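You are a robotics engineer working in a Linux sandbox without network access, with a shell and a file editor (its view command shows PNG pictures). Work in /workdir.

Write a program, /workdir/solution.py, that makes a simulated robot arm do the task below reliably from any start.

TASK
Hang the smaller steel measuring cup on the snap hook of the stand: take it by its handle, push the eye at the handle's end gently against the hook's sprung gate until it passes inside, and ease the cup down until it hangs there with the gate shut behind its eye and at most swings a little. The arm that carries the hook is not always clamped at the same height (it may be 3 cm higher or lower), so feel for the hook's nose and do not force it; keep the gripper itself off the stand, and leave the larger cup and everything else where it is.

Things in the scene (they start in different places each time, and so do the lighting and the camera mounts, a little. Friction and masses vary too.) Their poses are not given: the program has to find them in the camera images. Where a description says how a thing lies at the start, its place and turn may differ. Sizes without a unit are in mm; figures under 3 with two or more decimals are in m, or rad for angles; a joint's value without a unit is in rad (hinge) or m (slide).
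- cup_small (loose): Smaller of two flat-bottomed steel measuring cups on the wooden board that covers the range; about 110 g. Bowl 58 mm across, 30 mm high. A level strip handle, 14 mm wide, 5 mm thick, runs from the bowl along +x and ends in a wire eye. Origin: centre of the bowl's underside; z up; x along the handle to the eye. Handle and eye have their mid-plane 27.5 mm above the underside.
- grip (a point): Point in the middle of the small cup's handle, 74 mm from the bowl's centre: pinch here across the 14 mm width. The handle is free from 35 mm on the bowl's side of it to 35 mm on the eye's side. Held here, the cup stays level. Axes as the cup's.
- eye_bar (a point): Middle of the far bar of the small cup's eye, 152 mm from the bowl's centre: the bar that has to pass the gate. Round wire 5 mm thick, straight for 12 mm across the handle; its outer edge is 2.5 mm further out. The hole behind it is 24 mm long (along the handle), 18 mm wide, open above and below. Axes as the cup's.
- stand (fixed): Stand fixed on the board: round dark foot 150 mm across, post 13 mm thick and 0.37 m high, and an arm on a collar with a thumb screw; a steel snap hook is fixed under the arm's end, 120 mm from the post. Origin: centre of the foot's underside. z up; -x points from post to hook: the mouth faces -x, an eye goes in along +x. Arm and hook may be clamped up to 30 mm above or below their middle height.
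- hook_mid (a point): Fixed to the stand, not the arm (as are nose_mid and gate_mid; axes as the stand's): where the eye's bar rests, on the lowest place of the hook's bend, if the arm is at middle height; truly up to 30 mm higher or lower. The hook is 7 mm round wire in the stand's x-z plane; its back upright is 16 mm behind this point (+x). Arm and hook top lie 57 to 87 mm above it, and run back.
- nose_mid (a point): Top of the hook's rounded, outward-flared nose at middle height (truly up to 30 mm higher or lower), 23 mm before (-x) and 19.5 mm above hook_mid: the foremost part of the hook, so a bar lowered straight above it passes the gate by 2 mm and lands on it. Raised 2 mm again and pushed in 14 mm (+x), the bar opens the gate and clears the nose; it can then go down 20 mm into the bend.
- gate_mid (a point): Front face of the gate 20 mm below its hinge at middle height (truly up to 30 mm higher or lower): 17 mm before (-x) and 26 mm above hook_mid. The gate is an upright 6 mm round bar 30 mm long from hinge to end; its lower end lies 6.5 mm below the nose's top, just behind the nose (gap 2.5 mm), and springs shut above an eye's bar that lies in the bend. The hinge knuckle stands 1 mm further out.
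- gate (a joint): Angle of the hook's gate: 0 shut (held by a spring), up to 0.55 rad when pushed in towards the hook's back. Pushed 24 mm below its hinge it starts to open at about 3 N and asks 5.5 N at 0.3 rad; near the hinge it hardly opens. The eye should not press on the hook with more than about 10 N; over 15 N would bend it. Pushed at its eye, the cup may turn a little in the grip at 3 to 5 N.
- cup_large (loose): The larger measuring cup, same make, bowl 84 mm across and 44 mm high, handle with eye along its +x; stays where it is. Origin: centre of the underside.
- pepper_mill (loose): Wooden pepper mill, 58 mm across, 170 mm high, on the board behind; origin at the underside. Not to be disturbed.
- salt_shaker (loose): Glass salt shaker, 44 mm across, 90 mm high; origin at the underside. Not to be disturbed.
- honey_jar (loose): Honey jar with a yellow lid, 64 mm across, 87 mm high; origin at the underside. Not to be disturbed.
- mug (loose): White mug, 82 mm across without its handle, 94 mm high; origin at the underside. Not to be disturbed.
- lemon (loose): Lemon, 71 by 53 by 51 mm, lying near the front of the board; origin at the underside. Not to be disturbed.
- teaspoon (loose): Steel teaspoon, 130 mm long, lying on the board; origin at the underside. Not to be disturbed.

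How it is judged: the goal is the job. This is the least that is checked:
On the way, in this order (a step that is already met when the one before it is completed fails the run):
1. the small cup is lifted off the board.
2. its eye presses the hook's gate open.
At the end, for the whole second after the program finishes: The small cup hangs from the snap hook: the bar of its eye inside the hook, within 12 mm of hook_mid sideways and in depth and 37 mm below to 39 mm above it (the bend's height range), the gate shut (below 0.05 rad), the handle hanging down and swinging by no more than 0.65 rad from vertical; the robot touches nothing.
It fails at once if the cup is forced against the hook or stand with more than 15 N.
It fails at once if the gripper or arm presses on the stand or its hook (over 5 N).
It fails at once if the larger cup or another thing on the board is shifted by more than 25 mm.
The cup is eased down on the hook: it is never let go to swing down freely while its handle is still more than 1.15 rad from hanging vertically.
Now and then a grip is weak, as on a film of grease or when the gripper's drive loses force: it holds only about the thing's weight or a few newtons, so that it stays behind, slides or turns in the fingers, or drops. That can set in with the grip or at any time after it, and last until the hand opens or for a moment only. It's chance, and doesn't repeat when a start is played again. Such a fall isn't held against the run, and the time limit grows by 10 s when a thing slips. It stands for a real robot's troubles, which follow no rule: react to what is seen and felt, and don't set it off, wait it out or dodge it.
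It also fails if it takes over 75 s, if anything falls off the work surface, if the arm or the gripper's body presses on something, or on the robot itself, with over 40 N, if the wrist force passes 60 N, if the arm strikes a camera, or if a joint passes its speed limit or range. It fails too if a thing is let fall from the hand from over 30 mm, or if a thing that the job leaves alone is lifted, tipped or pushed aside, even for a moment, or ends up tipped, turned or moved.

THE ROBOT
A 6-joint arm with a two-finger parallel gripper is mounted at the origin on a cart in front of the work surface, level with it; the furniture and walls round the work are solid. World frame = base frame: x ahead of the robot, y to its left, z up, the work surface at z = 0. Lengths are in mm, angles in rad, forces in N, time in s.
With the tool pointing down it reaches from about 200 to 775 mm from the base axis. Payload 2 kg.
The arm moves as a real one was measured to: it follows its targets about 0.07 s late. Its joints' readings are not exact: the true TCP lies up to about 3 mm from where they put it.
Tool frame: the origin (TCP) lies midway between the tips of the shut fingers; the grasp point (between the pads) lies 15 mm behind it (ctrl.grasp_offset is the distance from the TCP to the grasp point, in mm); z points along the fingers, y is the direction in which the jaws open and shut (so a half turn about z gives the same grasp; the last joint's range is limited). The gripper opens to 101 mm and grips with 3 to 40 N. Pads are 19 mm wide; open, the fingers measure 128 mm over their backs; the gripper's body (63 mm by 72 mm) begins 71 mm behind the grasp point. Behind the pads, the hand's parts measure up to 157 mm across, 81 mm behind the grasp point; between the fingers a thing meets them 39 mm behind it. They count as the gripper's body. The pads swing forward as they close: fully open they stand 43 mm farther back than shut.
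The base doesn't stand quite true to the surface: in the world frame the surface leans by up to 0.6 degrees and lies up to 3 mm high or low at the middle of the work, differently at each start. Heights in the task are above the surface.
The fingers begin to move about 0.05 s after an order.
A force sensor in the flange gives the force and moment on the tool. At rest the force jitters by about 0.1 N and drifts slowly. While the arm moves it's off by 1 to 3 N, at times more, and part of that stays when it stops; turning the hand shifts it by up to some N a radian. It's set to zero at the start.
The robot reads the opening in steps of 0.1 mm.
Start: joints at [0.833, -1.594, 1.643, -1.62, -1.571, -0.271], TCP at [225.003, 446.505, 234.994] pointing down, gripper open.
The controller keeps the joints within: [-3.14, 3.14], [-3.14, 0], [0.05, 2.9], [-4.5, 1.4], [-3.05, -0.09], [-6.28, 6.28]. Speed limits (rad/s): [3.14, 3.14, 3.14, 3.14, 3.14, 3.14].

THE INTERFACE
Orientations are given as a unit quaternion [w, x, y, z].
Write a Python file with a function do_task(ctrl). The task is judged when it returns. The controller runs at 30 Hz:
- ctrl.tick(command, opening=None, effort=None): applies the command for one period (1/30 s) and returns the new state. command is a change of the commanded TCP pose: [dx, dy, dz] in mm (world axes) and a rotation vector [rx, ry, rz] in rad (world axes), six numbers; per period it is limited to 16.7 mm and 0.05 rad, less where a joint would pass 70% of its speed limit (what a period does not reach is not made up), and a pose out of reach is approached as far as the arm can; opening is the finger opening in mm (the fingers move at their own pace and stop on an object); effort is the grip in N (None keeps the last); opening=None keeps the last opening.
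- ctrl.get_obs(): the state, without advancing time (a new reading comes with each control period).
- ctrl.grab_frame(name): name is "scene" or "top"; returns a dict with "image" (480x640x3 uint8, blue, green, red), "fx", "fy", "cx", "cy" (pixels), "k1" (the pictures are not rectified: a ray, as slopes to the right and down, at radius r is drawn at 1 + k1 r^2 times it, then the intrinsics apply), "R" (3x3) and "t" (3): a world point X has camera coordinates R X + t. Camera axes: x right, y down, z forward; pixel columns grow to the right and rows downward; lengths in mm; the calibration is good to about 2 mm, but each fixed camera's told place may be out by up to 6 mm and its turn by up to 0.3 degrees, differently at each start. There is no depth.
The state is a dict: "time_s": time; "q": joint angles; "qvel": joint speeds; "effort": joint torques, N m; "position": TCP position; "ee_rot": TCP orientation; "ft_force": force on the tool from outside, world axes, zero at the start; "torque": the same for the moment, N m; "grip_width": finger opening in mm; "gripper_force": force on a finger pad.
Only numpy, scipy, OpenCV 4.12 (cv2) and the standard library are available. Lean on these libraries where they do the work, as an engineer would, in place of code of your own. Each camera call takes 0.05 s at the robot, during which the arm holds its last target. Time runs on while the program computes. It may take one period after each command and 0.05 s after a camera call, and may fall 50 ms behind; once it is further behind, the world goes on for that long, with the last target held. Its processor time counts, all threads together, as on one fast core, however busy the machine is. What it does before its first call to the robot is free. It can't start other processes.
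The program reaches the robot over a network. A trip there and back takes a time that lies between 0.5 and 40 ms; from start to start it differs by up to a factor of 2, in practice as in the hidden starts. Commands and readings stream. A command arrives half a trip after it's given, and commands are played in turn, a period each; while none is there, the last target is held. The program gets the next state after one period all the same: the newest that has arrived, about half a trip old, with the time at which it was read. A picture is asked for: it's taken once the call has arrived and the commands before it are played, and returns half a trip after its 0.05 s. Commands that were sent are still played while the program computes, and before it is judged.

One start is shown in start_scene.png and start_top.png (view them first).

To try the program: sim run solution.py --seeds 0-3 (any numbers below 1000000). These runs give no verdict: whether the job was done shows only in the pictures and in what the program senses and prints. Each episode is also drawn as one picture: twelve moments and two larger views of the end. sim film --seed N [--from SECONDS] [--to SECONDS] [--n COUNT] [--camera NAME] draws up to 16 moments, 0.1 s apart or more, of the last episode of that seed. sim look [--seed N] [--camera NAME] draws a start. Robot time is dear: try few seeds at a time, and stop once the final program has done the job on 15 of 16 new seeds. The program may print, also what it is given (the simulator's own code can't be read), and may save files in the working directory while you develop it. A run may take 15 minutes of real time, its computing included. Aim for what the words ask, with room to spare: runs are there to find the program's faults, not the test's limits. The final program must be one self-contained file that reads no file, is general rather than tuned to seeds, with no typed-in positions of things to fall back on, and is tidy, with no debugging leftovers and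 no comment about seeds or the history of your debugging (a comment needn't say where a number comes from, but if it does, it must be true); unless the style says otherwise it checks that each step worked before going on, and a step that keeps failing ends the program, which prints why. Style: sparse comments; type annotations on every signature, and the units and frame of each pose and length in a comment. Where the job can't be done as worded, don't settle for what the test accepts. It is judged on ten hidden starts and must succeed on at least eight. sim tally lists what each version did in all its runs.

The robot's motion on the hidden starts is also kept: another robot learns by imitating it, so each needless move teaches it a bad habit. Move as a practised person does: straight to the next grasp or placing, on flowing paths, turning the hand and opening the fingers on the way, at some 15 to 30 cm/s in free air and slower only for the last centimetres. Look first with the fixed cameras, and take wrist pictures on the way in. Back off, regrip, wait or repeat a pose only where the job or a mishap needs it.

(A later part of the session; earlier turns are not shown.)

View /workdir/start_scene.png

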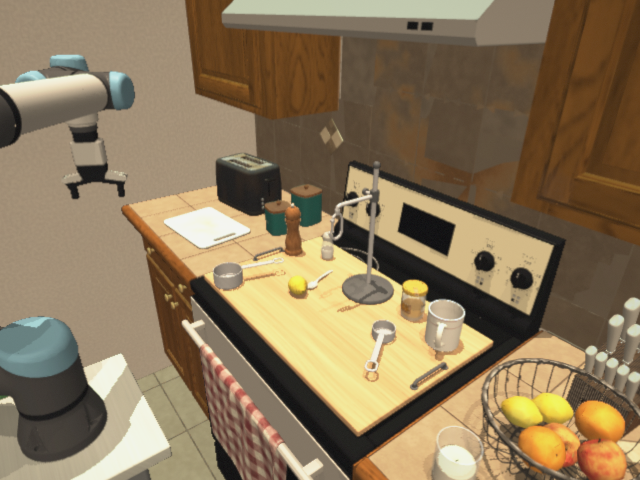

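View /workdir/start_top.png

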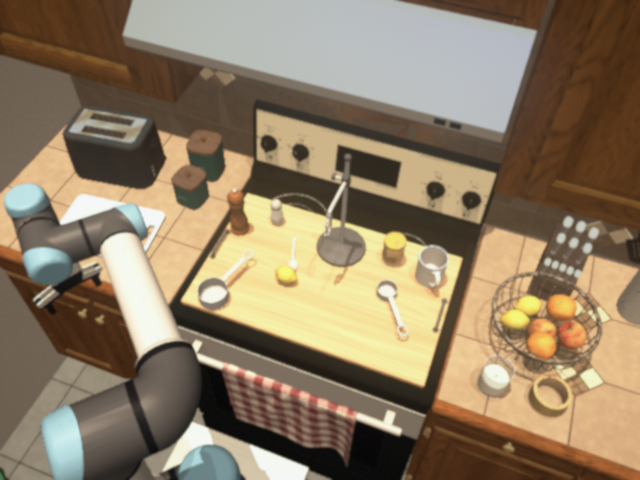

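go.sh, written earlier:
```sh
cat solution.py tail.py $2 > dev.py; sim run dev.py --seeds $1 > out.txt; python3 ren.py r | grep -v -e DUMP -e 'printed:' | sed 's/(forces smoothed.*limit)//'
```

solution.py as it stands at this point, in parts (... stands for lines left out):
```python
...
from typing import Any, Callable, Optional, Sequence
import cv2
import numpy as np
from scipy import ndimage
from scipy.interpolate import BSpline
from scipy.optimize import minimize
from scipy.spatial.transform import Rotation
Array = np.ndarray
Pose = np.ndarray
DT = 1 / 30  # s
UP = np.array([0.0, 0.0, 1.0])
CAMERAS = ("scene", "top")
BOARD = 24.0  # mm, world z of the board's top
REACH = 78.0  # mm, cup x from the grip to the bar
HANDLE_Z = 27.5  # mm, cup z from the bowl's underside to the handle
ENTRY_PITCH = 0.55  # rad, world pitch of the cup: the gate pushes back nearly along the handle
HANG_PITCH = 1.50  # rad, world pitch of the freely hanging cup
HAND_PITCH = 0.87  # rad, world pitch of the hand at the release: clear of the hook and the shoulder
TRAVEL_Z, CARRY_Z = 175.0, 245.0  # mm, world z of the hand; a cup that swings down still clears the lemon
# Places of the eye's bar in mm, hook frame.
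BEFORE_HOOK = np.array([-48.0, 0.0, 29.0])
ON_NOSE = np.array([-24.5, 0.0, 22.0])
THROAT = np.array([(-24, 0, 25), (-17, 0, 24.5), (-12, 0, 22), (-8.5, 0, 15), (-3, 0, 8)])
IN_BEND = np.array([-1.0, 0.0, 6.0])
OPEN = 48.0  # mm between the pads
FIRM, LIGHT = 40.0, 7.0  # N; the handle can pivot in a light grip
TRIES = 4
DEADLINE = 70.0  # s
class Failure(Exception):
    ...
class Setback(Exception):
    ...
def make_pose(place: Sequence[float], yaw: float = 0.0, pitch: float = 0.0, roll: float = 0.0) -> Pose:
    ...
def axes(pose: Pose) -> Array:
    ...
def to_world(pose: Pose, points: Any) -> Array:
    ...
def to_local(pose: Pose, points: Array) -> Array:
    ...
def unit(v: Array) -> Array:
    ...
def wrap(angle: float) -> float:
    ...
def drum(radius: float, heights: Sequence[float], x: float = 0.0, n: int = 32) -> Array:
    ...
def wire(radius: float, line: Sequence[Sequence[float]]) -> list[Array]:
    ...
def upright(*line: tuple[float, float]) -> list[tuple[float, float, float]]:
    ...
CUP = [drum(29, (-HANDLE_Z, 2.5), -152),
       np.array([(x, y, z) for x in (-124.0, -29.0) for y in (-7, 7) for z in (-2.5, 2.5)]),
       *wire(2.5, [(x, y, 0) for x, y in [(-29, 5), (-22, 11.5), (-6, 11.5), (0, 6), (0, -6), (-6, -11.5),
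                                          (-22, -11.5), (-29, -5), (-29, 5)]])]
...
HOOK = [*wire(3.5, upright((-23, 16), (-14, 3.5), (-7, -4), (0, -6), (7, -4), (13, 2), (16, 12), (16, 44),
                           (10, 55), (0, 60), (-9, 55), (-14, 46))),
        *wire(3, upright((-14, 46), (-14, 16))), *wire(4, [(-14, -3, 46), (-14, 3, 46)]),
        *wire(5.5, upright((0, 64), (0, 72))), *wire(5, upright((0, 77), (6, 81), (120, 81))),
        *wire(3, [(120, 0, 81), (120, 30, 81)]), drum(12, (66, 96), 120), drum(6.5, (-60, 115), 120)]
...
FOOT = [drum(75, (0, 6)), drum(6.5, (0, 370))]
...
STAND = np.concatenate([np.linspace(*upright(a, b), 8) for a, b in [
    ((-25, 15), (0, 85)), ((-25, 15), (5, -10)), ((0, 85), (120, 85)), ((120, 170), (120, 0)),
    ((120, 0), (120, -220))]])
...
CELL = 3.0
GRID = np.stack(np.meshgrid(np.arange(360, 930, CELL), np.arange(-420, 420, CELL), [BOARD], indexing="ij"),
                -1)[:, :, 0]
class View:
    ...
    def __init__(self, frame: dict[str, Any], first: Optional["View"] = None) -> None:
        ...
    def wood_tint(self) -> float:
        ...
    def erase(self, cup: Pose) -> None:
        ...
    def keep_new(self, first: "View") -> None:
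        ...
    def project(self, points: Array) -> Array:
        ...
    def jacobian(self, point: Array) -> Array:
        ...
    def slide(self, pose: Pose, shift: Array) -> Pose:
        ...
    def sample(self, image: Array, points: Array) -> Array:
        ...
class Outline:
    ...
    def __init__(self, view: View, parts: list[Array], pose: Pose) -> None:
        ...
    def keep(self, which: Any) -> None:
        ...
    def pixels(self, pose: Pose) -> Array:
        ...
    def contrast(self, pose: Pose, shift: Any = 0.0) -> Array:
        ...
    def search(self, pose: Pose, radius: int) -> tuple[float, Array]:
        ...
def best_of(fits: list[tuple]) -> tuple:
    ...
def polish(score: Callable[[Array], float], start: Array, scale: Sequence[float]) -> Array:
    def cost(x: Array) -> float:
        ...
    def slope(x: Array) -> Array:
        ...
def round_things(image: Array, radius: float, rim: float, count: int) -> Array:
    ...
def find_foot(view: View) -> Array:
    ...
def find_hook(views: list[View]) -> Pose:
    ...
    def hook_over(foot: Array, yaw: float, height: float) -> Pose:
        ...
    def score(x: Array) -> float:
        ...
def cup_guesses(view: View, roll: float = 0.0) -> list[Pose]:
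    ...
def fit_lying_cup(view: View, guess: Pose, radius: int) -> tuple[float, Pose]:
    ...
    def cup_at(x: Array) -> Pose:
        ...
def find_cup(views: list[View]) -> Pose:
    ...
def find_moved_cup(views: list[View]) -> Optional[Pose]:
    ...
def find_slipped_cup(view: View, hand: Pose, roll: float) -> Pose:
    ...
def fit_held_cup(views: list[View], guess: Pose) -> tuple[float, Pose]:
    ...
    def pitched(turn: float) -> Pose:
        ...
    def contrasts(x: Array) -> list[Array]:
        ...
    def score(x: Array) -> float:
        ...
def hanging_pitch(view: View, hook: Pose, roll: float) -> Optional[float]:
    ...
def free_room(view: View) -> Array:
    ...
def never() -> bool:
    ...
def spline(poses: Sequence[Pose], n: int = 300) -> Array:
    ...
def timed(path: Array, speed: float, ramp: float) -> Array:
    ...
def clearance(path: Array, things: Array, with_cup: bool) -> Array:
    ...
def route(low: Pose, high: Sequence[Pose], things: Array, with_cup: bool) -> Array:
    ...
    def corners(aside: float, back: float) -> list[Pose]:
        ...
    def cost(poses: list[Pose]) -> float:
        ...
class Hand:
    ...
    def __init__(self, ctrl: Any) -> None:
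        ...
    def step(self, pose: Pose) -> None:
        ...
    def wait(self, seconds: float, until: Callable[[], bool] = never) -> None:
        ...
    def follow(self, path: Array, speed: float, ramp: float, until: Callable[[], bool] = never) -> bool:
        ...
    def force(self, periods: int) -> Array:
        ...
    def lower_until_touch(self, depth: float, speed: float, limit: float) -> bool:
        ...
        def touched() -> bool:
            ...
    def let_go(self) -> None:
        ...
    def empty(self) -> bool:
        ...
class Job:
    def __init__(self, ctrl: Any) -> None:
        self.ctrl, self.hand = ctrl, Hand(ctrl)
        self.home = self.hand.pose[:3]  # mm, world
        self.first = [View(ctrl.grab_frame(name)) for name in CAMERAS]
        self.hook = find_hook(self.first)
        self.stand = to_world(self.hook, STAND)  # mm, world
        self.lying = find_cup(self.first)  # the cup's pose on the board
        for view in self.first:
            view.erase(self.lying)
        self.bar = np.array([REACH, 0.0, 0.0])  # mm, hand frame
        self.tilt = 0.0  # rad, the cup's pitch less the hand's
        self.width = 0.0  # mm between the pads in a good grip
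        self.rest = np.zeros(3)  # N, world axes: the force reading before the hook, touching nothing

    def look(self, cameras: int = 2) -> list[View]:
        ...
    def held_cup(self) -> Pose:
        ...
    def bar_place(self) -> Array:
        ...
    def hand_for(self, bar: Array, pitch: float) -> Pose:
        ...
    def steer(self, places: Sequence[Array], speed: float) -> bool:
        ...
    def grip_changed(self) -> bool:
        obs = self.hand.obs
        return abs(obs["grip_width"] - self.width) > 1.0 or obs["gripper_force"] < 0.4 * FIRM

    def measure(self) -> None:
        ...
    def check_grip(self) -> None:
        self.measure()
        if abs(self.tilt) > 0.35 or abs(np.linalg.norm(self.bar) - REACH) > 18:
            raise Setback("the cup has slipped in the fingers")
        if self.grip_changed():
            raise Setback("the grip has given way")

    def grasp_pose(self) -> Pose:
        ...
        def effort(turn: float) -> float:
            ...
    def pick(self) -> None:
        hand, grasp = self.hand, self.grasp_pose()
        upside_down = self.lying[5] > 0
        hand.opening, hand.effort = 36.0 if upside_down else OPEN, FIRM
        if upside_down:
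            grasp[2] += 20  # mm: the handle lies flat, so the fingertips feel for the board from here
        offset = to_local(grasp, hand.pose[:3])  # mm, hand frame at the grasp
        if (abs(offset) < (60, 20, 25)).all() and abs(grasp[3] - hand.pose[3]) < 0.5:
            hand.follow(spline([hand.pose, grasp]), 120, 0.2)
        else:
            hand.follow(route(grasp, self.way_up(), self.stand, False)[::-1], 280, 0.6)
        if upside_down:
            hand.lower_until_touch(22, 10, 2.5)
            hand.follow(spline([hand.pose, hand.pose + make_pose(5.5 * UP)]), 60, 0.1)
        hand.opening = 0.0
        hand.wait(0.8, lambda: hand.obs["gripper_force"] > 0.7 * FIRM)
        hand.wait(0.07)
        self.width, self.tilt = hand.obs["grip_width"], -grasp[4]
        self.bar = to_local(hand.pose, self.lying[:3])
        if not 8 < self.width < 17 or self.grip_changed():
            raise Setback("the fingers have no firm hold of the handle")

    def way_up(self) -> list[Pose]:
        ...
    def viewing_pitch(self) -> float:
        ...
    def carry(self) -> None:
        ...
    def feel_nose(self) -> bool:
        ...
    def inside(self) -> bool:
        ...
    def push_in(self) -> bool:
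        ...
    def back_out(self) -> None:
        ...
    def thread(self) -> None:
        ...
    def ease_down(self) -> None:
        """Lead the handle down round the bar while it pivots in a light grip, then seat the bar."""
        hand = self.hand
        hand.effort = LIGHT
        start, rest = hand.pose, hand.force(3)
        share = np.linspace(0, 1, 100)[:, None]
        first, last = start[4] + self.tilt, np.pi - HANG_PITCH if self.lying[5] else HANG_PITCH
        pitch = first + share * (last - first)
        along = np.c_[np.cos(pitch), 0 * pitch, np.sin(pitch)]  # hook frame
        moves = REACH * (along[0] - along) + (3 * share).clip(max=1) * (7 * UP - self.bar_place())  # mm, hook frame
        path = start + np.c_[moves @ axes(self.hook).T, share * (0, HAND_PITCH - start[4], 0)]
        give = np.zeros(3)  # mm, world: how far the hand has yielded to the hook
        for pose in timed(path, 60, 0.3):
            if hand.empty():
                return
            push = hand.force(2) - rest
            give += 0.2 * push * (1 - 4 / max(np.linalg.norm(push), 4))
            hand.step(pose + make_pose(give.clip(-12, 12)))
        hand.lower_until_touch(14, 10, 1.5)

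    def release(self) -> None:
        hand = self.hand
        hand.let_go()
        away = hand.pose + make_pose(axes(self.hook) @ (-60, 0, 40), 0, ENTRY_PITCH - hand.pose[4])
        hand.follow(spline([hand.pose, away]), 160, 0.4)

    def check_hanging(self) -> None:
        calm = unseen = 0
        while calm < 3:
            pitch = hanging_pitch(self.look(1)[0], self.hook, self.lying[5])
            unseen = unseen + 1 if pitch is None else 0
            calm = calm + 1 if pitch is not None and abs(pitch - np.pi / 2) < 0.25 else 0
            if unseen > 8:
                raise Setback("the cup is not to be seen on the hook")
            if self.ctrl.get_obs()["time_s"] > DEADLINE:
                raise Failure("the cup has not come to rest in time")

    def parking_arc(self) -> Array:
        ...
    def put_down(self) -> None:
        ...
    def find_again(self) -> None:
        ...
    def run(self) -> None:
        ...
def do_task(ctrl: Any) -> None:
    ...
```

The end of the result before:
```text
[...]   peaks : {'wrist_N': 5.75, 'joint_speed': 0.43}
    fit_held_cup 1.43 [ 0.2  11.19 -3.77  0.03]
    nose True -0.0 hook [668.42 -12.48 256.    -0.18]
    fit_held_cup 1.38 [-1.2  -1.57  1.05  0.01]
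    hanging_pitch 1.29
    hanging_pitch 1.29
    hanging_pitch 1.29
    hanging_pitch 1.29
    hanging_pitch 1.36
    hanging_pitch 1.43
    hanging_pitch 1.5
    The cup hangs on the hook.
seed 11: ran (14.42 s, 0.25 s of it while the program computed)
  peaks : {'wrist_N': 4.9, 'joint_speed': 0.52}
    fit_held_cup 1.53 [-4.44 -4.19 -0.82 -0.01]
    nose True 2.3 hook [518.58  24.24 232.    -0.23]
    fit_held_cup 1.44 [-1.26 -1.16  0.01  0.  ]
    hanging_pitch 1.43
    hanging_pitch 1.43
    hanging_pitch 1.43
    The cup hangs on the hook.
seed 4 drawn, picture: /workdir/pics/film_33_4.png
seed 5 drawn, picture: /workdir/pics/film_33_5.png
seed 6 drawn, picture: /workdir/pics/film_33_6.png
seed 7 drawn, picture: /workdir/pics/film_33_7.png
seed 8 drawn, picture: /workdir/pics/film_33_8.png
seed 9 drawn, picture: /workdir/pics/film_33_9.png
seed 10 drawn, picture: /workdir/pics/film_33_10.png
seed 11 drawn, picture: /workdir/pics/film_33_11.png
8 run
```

```bash
cd /workdir; python3 - <<'E'
import cv2,numpy as np,pickle
from solution import *
a=cv2.imread('a.png')[:,:1000]; cv2.imwrite('a.png',np.hstack([a[:1200],a[1200:]]))
T=[]
for s in (5,6,7,10):
    L,F=pickle.load(open(f'data/r{s}.pkl','rb')); V=[View(f[2]) for f in F[:2]]; h=find_hook(V); r=[]
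    for i in (4,5,6,-1):
        v=View(F[i][2]); o=(v.project(h[:3])-(60,25)).astype(int)
        r.append(cv2.resize(F[i][2]['image'][o[1]:o[1]+105,o[0]:o[0]+100],None,fx=4,fy=4,interpolation=cv2.INTER_CUBIC))
    T.append(np.hstack(r))
    print([(round(l[3]['grip_width'],1),round(l[3]['gripper_force'],1)) for l in L if l[0]=='ease_down'][::6])
cv2.imwrite('b.png',np.vstack(T))
E
```

View /workdir/a.png

View /workdir/b.png

```text
[(13.4, 12.0), (13.6, 8.7), (13.6, 8.8), (13.6, 8.8), (13.6, 8.9), (13.6, 9.0), (13.6, 9.1), (13.6, 9.3), (13.6, 9.4), (13.6, 9.4), (13.6, 9.4), (13.6, 9.5)]
[(13.4, 11.0), (13.6, 9.0), (13.6, 9.0), (13.6, 9.1), (13.6, 9.2), (13.6, 9.4), (13.6, 9.7), (13.6, 10.0), (13.6, 10.2), (13.6, 10.3)]
[(13.3, 12.5), (13.4, 8.9), (13.4, 8.9), (13.4, 8.9), (13.4, 9.0), (13.4, 9.1), (13.4, 9.3), (13.4, 9.5), (13.4, 9.5), (13.4, 9.6), (13.4, 9.6), (13.4, 9.6)]
[(13.6, 11.0), (13.4, 9.6), (13.4, 9.6), (13.4, 9.8), (13.4, 9.9), (13.4, 10.1), (13.6, 10.3), (13.6, 10.7), (13.6, 10.9), (13.6, 10.9)]
```

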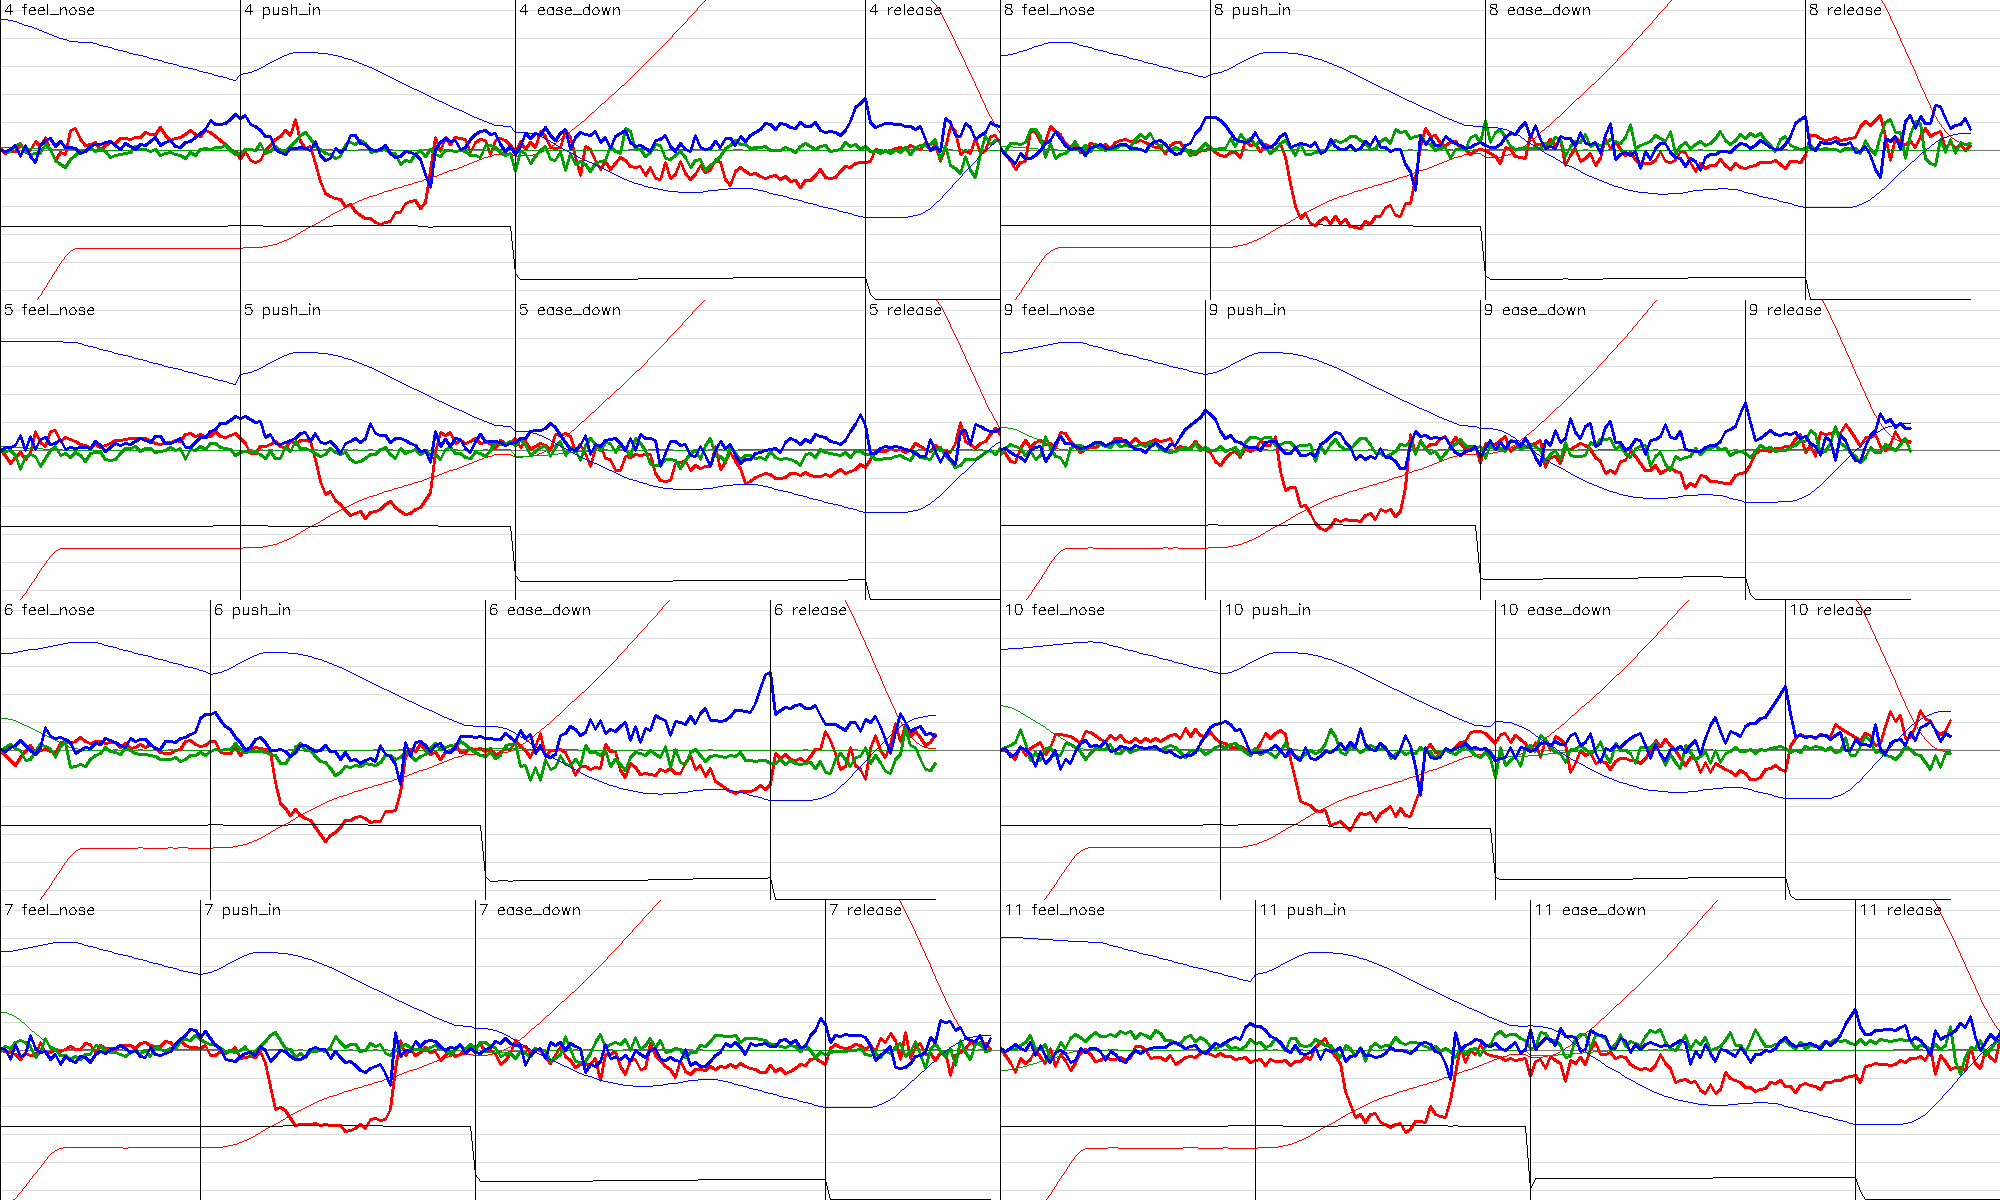

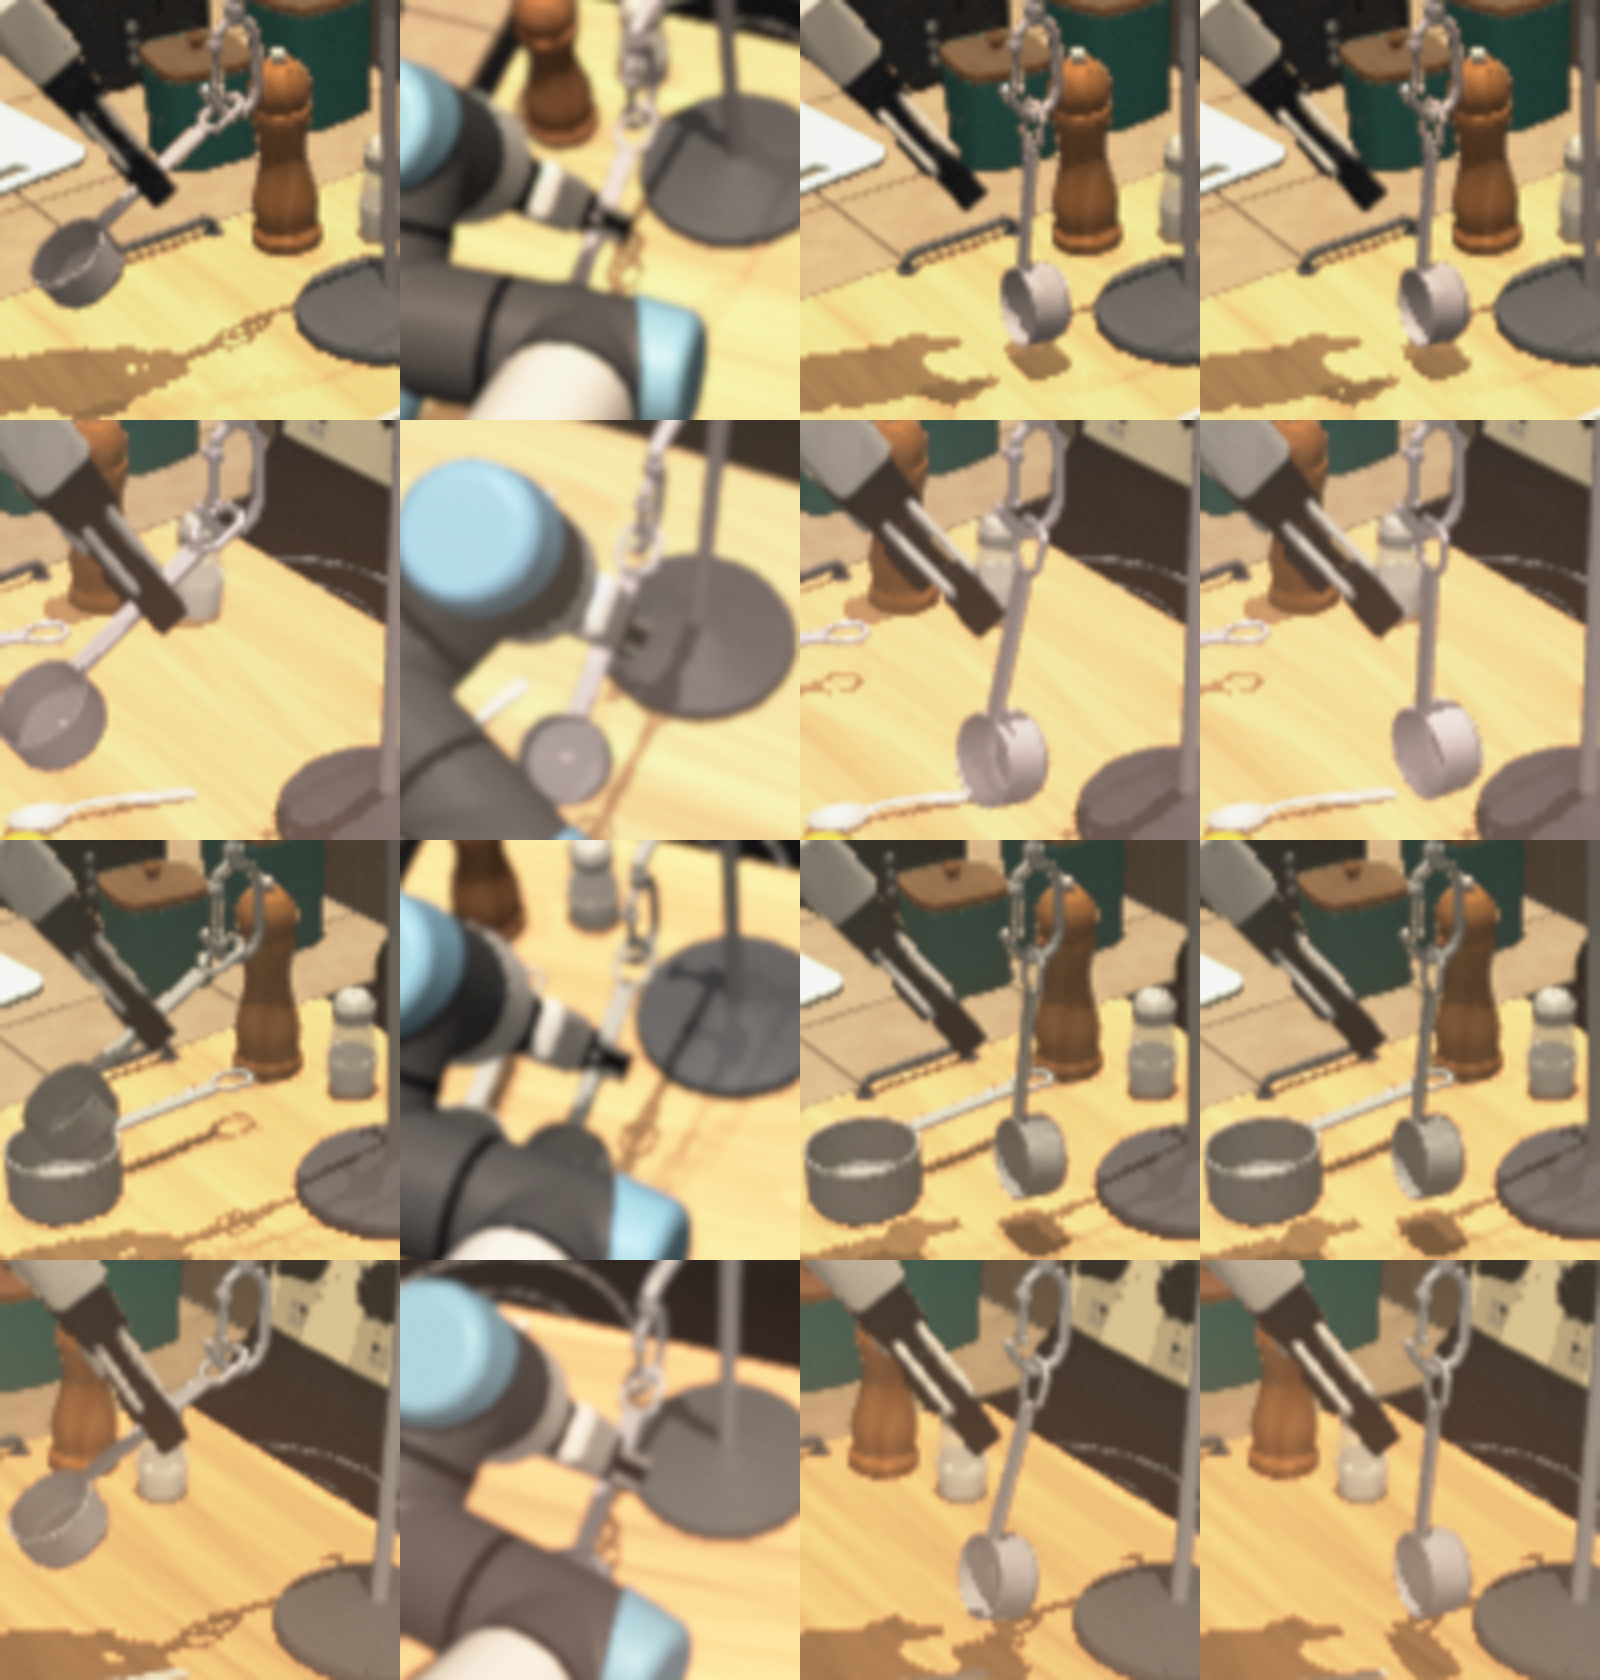

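```bash
cd /workdir; python3 - <<'E'
import pickle,numpy as np
for s in range(0,12):
    L,F=pickle.load(open(f'data/r{s}.pkl','rb')); c=np.array([(l[3]['grip_width'],l[3]['gripper_force']) for l in L if l[0]=='carry']); p=[l[3] for l in L if l[0]=='pick'][-1]
    print(s,round(p['grip_width'],1),round(p['gripper_force'],1),c.min(0).round(1),c.max(0).round(1))
s=open('solution.py').read()
def rep(a,b):
    global s
    assert s.count(a)==1,a
    s=s.replace(a,b)
rep('''HANG_PITCH = 1.50  # rad, world pitch of the freely hanging cup
HAND_PITCH = 0.87  # rad, world pitch of the hand at the release: clear of the hook and the shoulder
''','''LAST_PITCH = 1.62  # rad, world pitch from the grip to the bend at the release; the bar rides further back
''')
rep("start[4] + self.tilt, np.pi - HANG_PITCH if self.lying[5] else HANG_PITCH","start[4] + self.tilt, LAST_PITCH")
rep('''        path = start + np.c_[moves @ axes(self.hook).T, share * (0, HAND_PITCH - start[4], 0)]
''','''        lean = np.interp(np.hypot(*self.hook[:2]), (490, 570), (0.88, 1.0))  # rad: clear of hook and shoulder
        path = start + np.c_[moves @ axes(self.hook).T, share * (0, lean - start[4], 0)]
''')
rep("40.0, 7.0","40.0, 6.0")
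rep("(-60, 0, 40)","(-80, 0, 50)")
rep('''        while calm < 3:
            pitch''','''        while calm < 2:
            if calm or unseen:
                self.hand.wait(0.13)
            pitch''')
rep("abs(pitch - np.pi / 2) < 0.25","abs(pitch - np.pi / 2) < 0.3")
rep("self.width = 0.0  # mm between the pads in a good grip","self.gripped = self.hand.obs  # the readings when the grip was last known to be good")
rep('''        return abs(obs["grip_width"] - self.width) > 1.0 or obs["gripper_force"] < 0.4 * FIRM''','''        return (abs(obs["grip_width"] - self.gripped["grip_width"]) > 0.8
                or abs(obs["gripper_force"] - self.gripped["gripper_force"]) > 2.5)''')
rep('''        if self.grip_changed():
            raise Setback("the grip has given way")
''','''        self.check_fingers()

    def check_fingers(self) -> None:
        self.gripped = self.hand.obs
        if not 8 < self.gripped["grip_width"] < 17 or self.gripped["gripper_force"] < 0.4 * FIRM:
            raise Setback("the fingers have no firm hold of the handle")
''')
rep('''        self.width, self.tilt = hand.obs["grip_width"], -grasp[4]
        self.bar = to_local(hand.pose, self.lying[:3])
        if not 8 < self.width < 17 or self.grip_changed():
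            raise Setback("the fingers have no firm hold of the handle")
''','''        self.bar, self.tilt = to_local(hand.pose, self.lying[:3]), -grasp[4]
        self.check_fingers()
''')
open('solution.py','w').write(s)
E
cat > fault.py <<'E'

# keyed on the hook's place so that each practice start gets another emulated fault: (step, tick, ticks, opening, masked)
_PLAN={(639,-11):('carry',0,999,13.85,1),(629,142):('carry',55,999,13.85,0),(603,-79):('feel_nose',20,999,13.85,1),(618,77):('push_in',22,999,13.85,1),
 (620,-58):('carry',40,999,13.85,1),(659,54):('ease_down',10,999,14.3,0),(668,-12):('carry',30,8,32,0),(519,24):('carry',0,10,20,0)}
_S=dict(n=0,on=False,done=False,good=None)
def _fault(s,w,o,e):
    ph,t,dur,op,m=_PLAN[min(_PLAN,key=lambda k:np.hypot(*(s.job.hook[:2]-k)))]
    if _S['done']: return o,e
    if w==ph or _S['on']: _S['n']+=1
    _S['on']=_S['n']>t; _S['m']=m
    if _S['on'] and (o>0 or _S['n']>t+dur): _S['on']=False;_S['done']=True
    return (op,3) if _S['on'] else (o,e)
def _mask(s,r):
    if _S['on'] and _S['m']: return dict(r,grip_width=_S['good']['grip_width'],gripper_force=_S['good']['gripper_force'])
    _S['good']=r; return r
E
sh go.sh 4-7 fault.py
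```

```text
0 12.1 37.3 [12.1 36.9] [12.1 37.3]
1 11.9 36.9 [11.9 36.6] [11.9 36.9]
2 11.6 36.3 [11.6 36. ] [11.6 36.3]
3 11.8 36.4 [11.8 36. ] [11.8 36.4]
4 12.1 36.5 [12.1 36.2] [12.1 36.5]
5 11.9 36.7 [11.9 36.4] [11.9 36.7]
6 11.9 37.0 [11.9 36.7] [11.9 37. ]
7 11.8 36.5 [11.8 36.2] [11.8 36.5]
8 11.8 37.0 [11.8 36.6] [11.8 37. ]
9 11.9 37.0 [11.9 36.7] [11.9 37. ]
10 12.1 37.1 [12.1 36.8] [12.1 37.2]
11 11.5 36.8 [11.5 36.4] [11.5 36.8]
seed 4: ran (21.97 s, 0.75 s of it while the program computed)
  peaks : {'wrist_N': 5.35, 'joint_speed': 0.49}
    fit_held_cup 0.10 [  8.96  -1.98 -21.82   0.23]
    fit_held_cup 0.70 [ 3.7  -1.31  0.35 -0.04]
    Try 1: the cup has slipped in the fingers
    find_moved_cup [ 646.36 -104.82   51.5     6.06    0.      0.  ]
    fit_held_cup 1.72 [-2.19  0.92  1.39  0.  ]
    nose True 1.3 hook [638.77 -11.2  264.    -0.22]
    fit_held_cup 1.47 [-0.27 -0.23 -0.54  0.02]
    hanging_pitch 1.29
    hanging_pitch 1.57
    The cup hangs on the hook.
seed 5: ran (28.93 s, 1.39 s of it while the program computed)
  peaks : {'wrist_N': 6.86, 'joint_speed': 0.49}
    fit_held_cup 1.14 [ 0.93 -0.34 -4.98 -0.02]
    fit_held_cup 1.13 [-0.92  0.34 -1.93  0.02]
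    Try 1: the fingers have no firm hold of the handle
    find_moved_cup [448.91 182.5   51.5    2.83   0.     0.  ]
    fit_held_cup 0.00 [-2.35 10.76  1.54  0.32]
    fit_held_cup 0.51 [-0.43  1.95 -8.5  -0.04]
    Try 2: the cup's eye is not to be seen beyond the fingers
    find_moved_cup None
    find_moved_cup [470.69 245.91  51.5    1.79   0.     0.  ]
    fit_held_cup 1.30 [ 8.64 -0.17  0.04  0.01]
    nose True 2.3 hook [628.52 142.49 226.    -0.11]
    fit_held_cup 0.96 [-0.99 -1.16 -1.45 -0.  ]
    fit_held_cup 0.97 [12.78 -2.06 -2.56 -0.06]
    hanging_pitch 1.36
    hanging_pitch 1.5
    The cup hangs on the hook.
seed 6: ran (26.69 s, 0.81 s of it while the program computed)
  peaks : {'wrist_N': 6.51, 'joint_speed': 0.51}
    fit_held_cup 1.93 [-0.12  7.99 -4.87  0.02]
    nose False 0.0 hook [603.3  -78.76 284.    -0.07]
    fit_held_cup 0.37 [-8.26  5.55  1.38 -0.07]
    fit_held_cup 1.65 [12.61  7.33 -6.65 -0.03]
    Try 1: the cup has slipped in the fingers
    find_moved_cup [ 666.54 -181.65   51.5     6.22    0.      0.  ]
    fit_held_cup 1.94 [ 1.21  7.99 -4.52  0.02]
    nose True -0.7 hook [603.3  -78.76 284.    -0.07]
    fit_held_cup 1.47 [-0.18  0.36  0.26  0.  ]
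    hanging_pitch 1.29
    hanging_pitch 1.57
    The cup hangs on the hook.
seed 7: ran (34.88 s, 1.07 s of it while the program computed)
  peaks : {'wrist_N': 5.95, 'joint_speed': 0.51}
    fit_held_cup 1.26 [10.5   8.   -4.47  0.  ]
    nose True 1.3 hook [618.44  76.81 240.    -0.14]
    fit_held_cup 0.00 [ 18.15  -2.6  -25.58   0.17]
    fit_held_cup 0.68 [8.96 7.62 7.11 0.04]
    fit_held_cup 0.70 [-0.12 -0.09  0.85  0.  ]
    fit_held_cup 0.71 [8.79 7.42 8.02 0.05]
    Try 1: the cup has slipped in the fingers
    find_moved_cup None
    find_moved_cup [ 649.7  -129.27   51.5     6.13    0.      0.  ]
    fit_held_cup 1.24 [ 6.75  7.72 -4.93  0.01]
    nose True 0.6 hook [618.44  76.81 240.    -0.14]
    fit_held_cup 1.22 [-0.37 -0.65 -0.79  0.01]
    hanging_pitch 1.29
    hanging_pitch 1.57
    The cup hangs on the hook.
seed 4 drawn, picture: /workdir/pics/film_37_4.png
seed 5 drawn, picture: /workdir/pics/film_37_5.png
seed 6 drawn, picture: /workdir/pics/film_37_6.png
seed 7 drawn, picture: /workdir/pics/film_37_7.png
4 run
```

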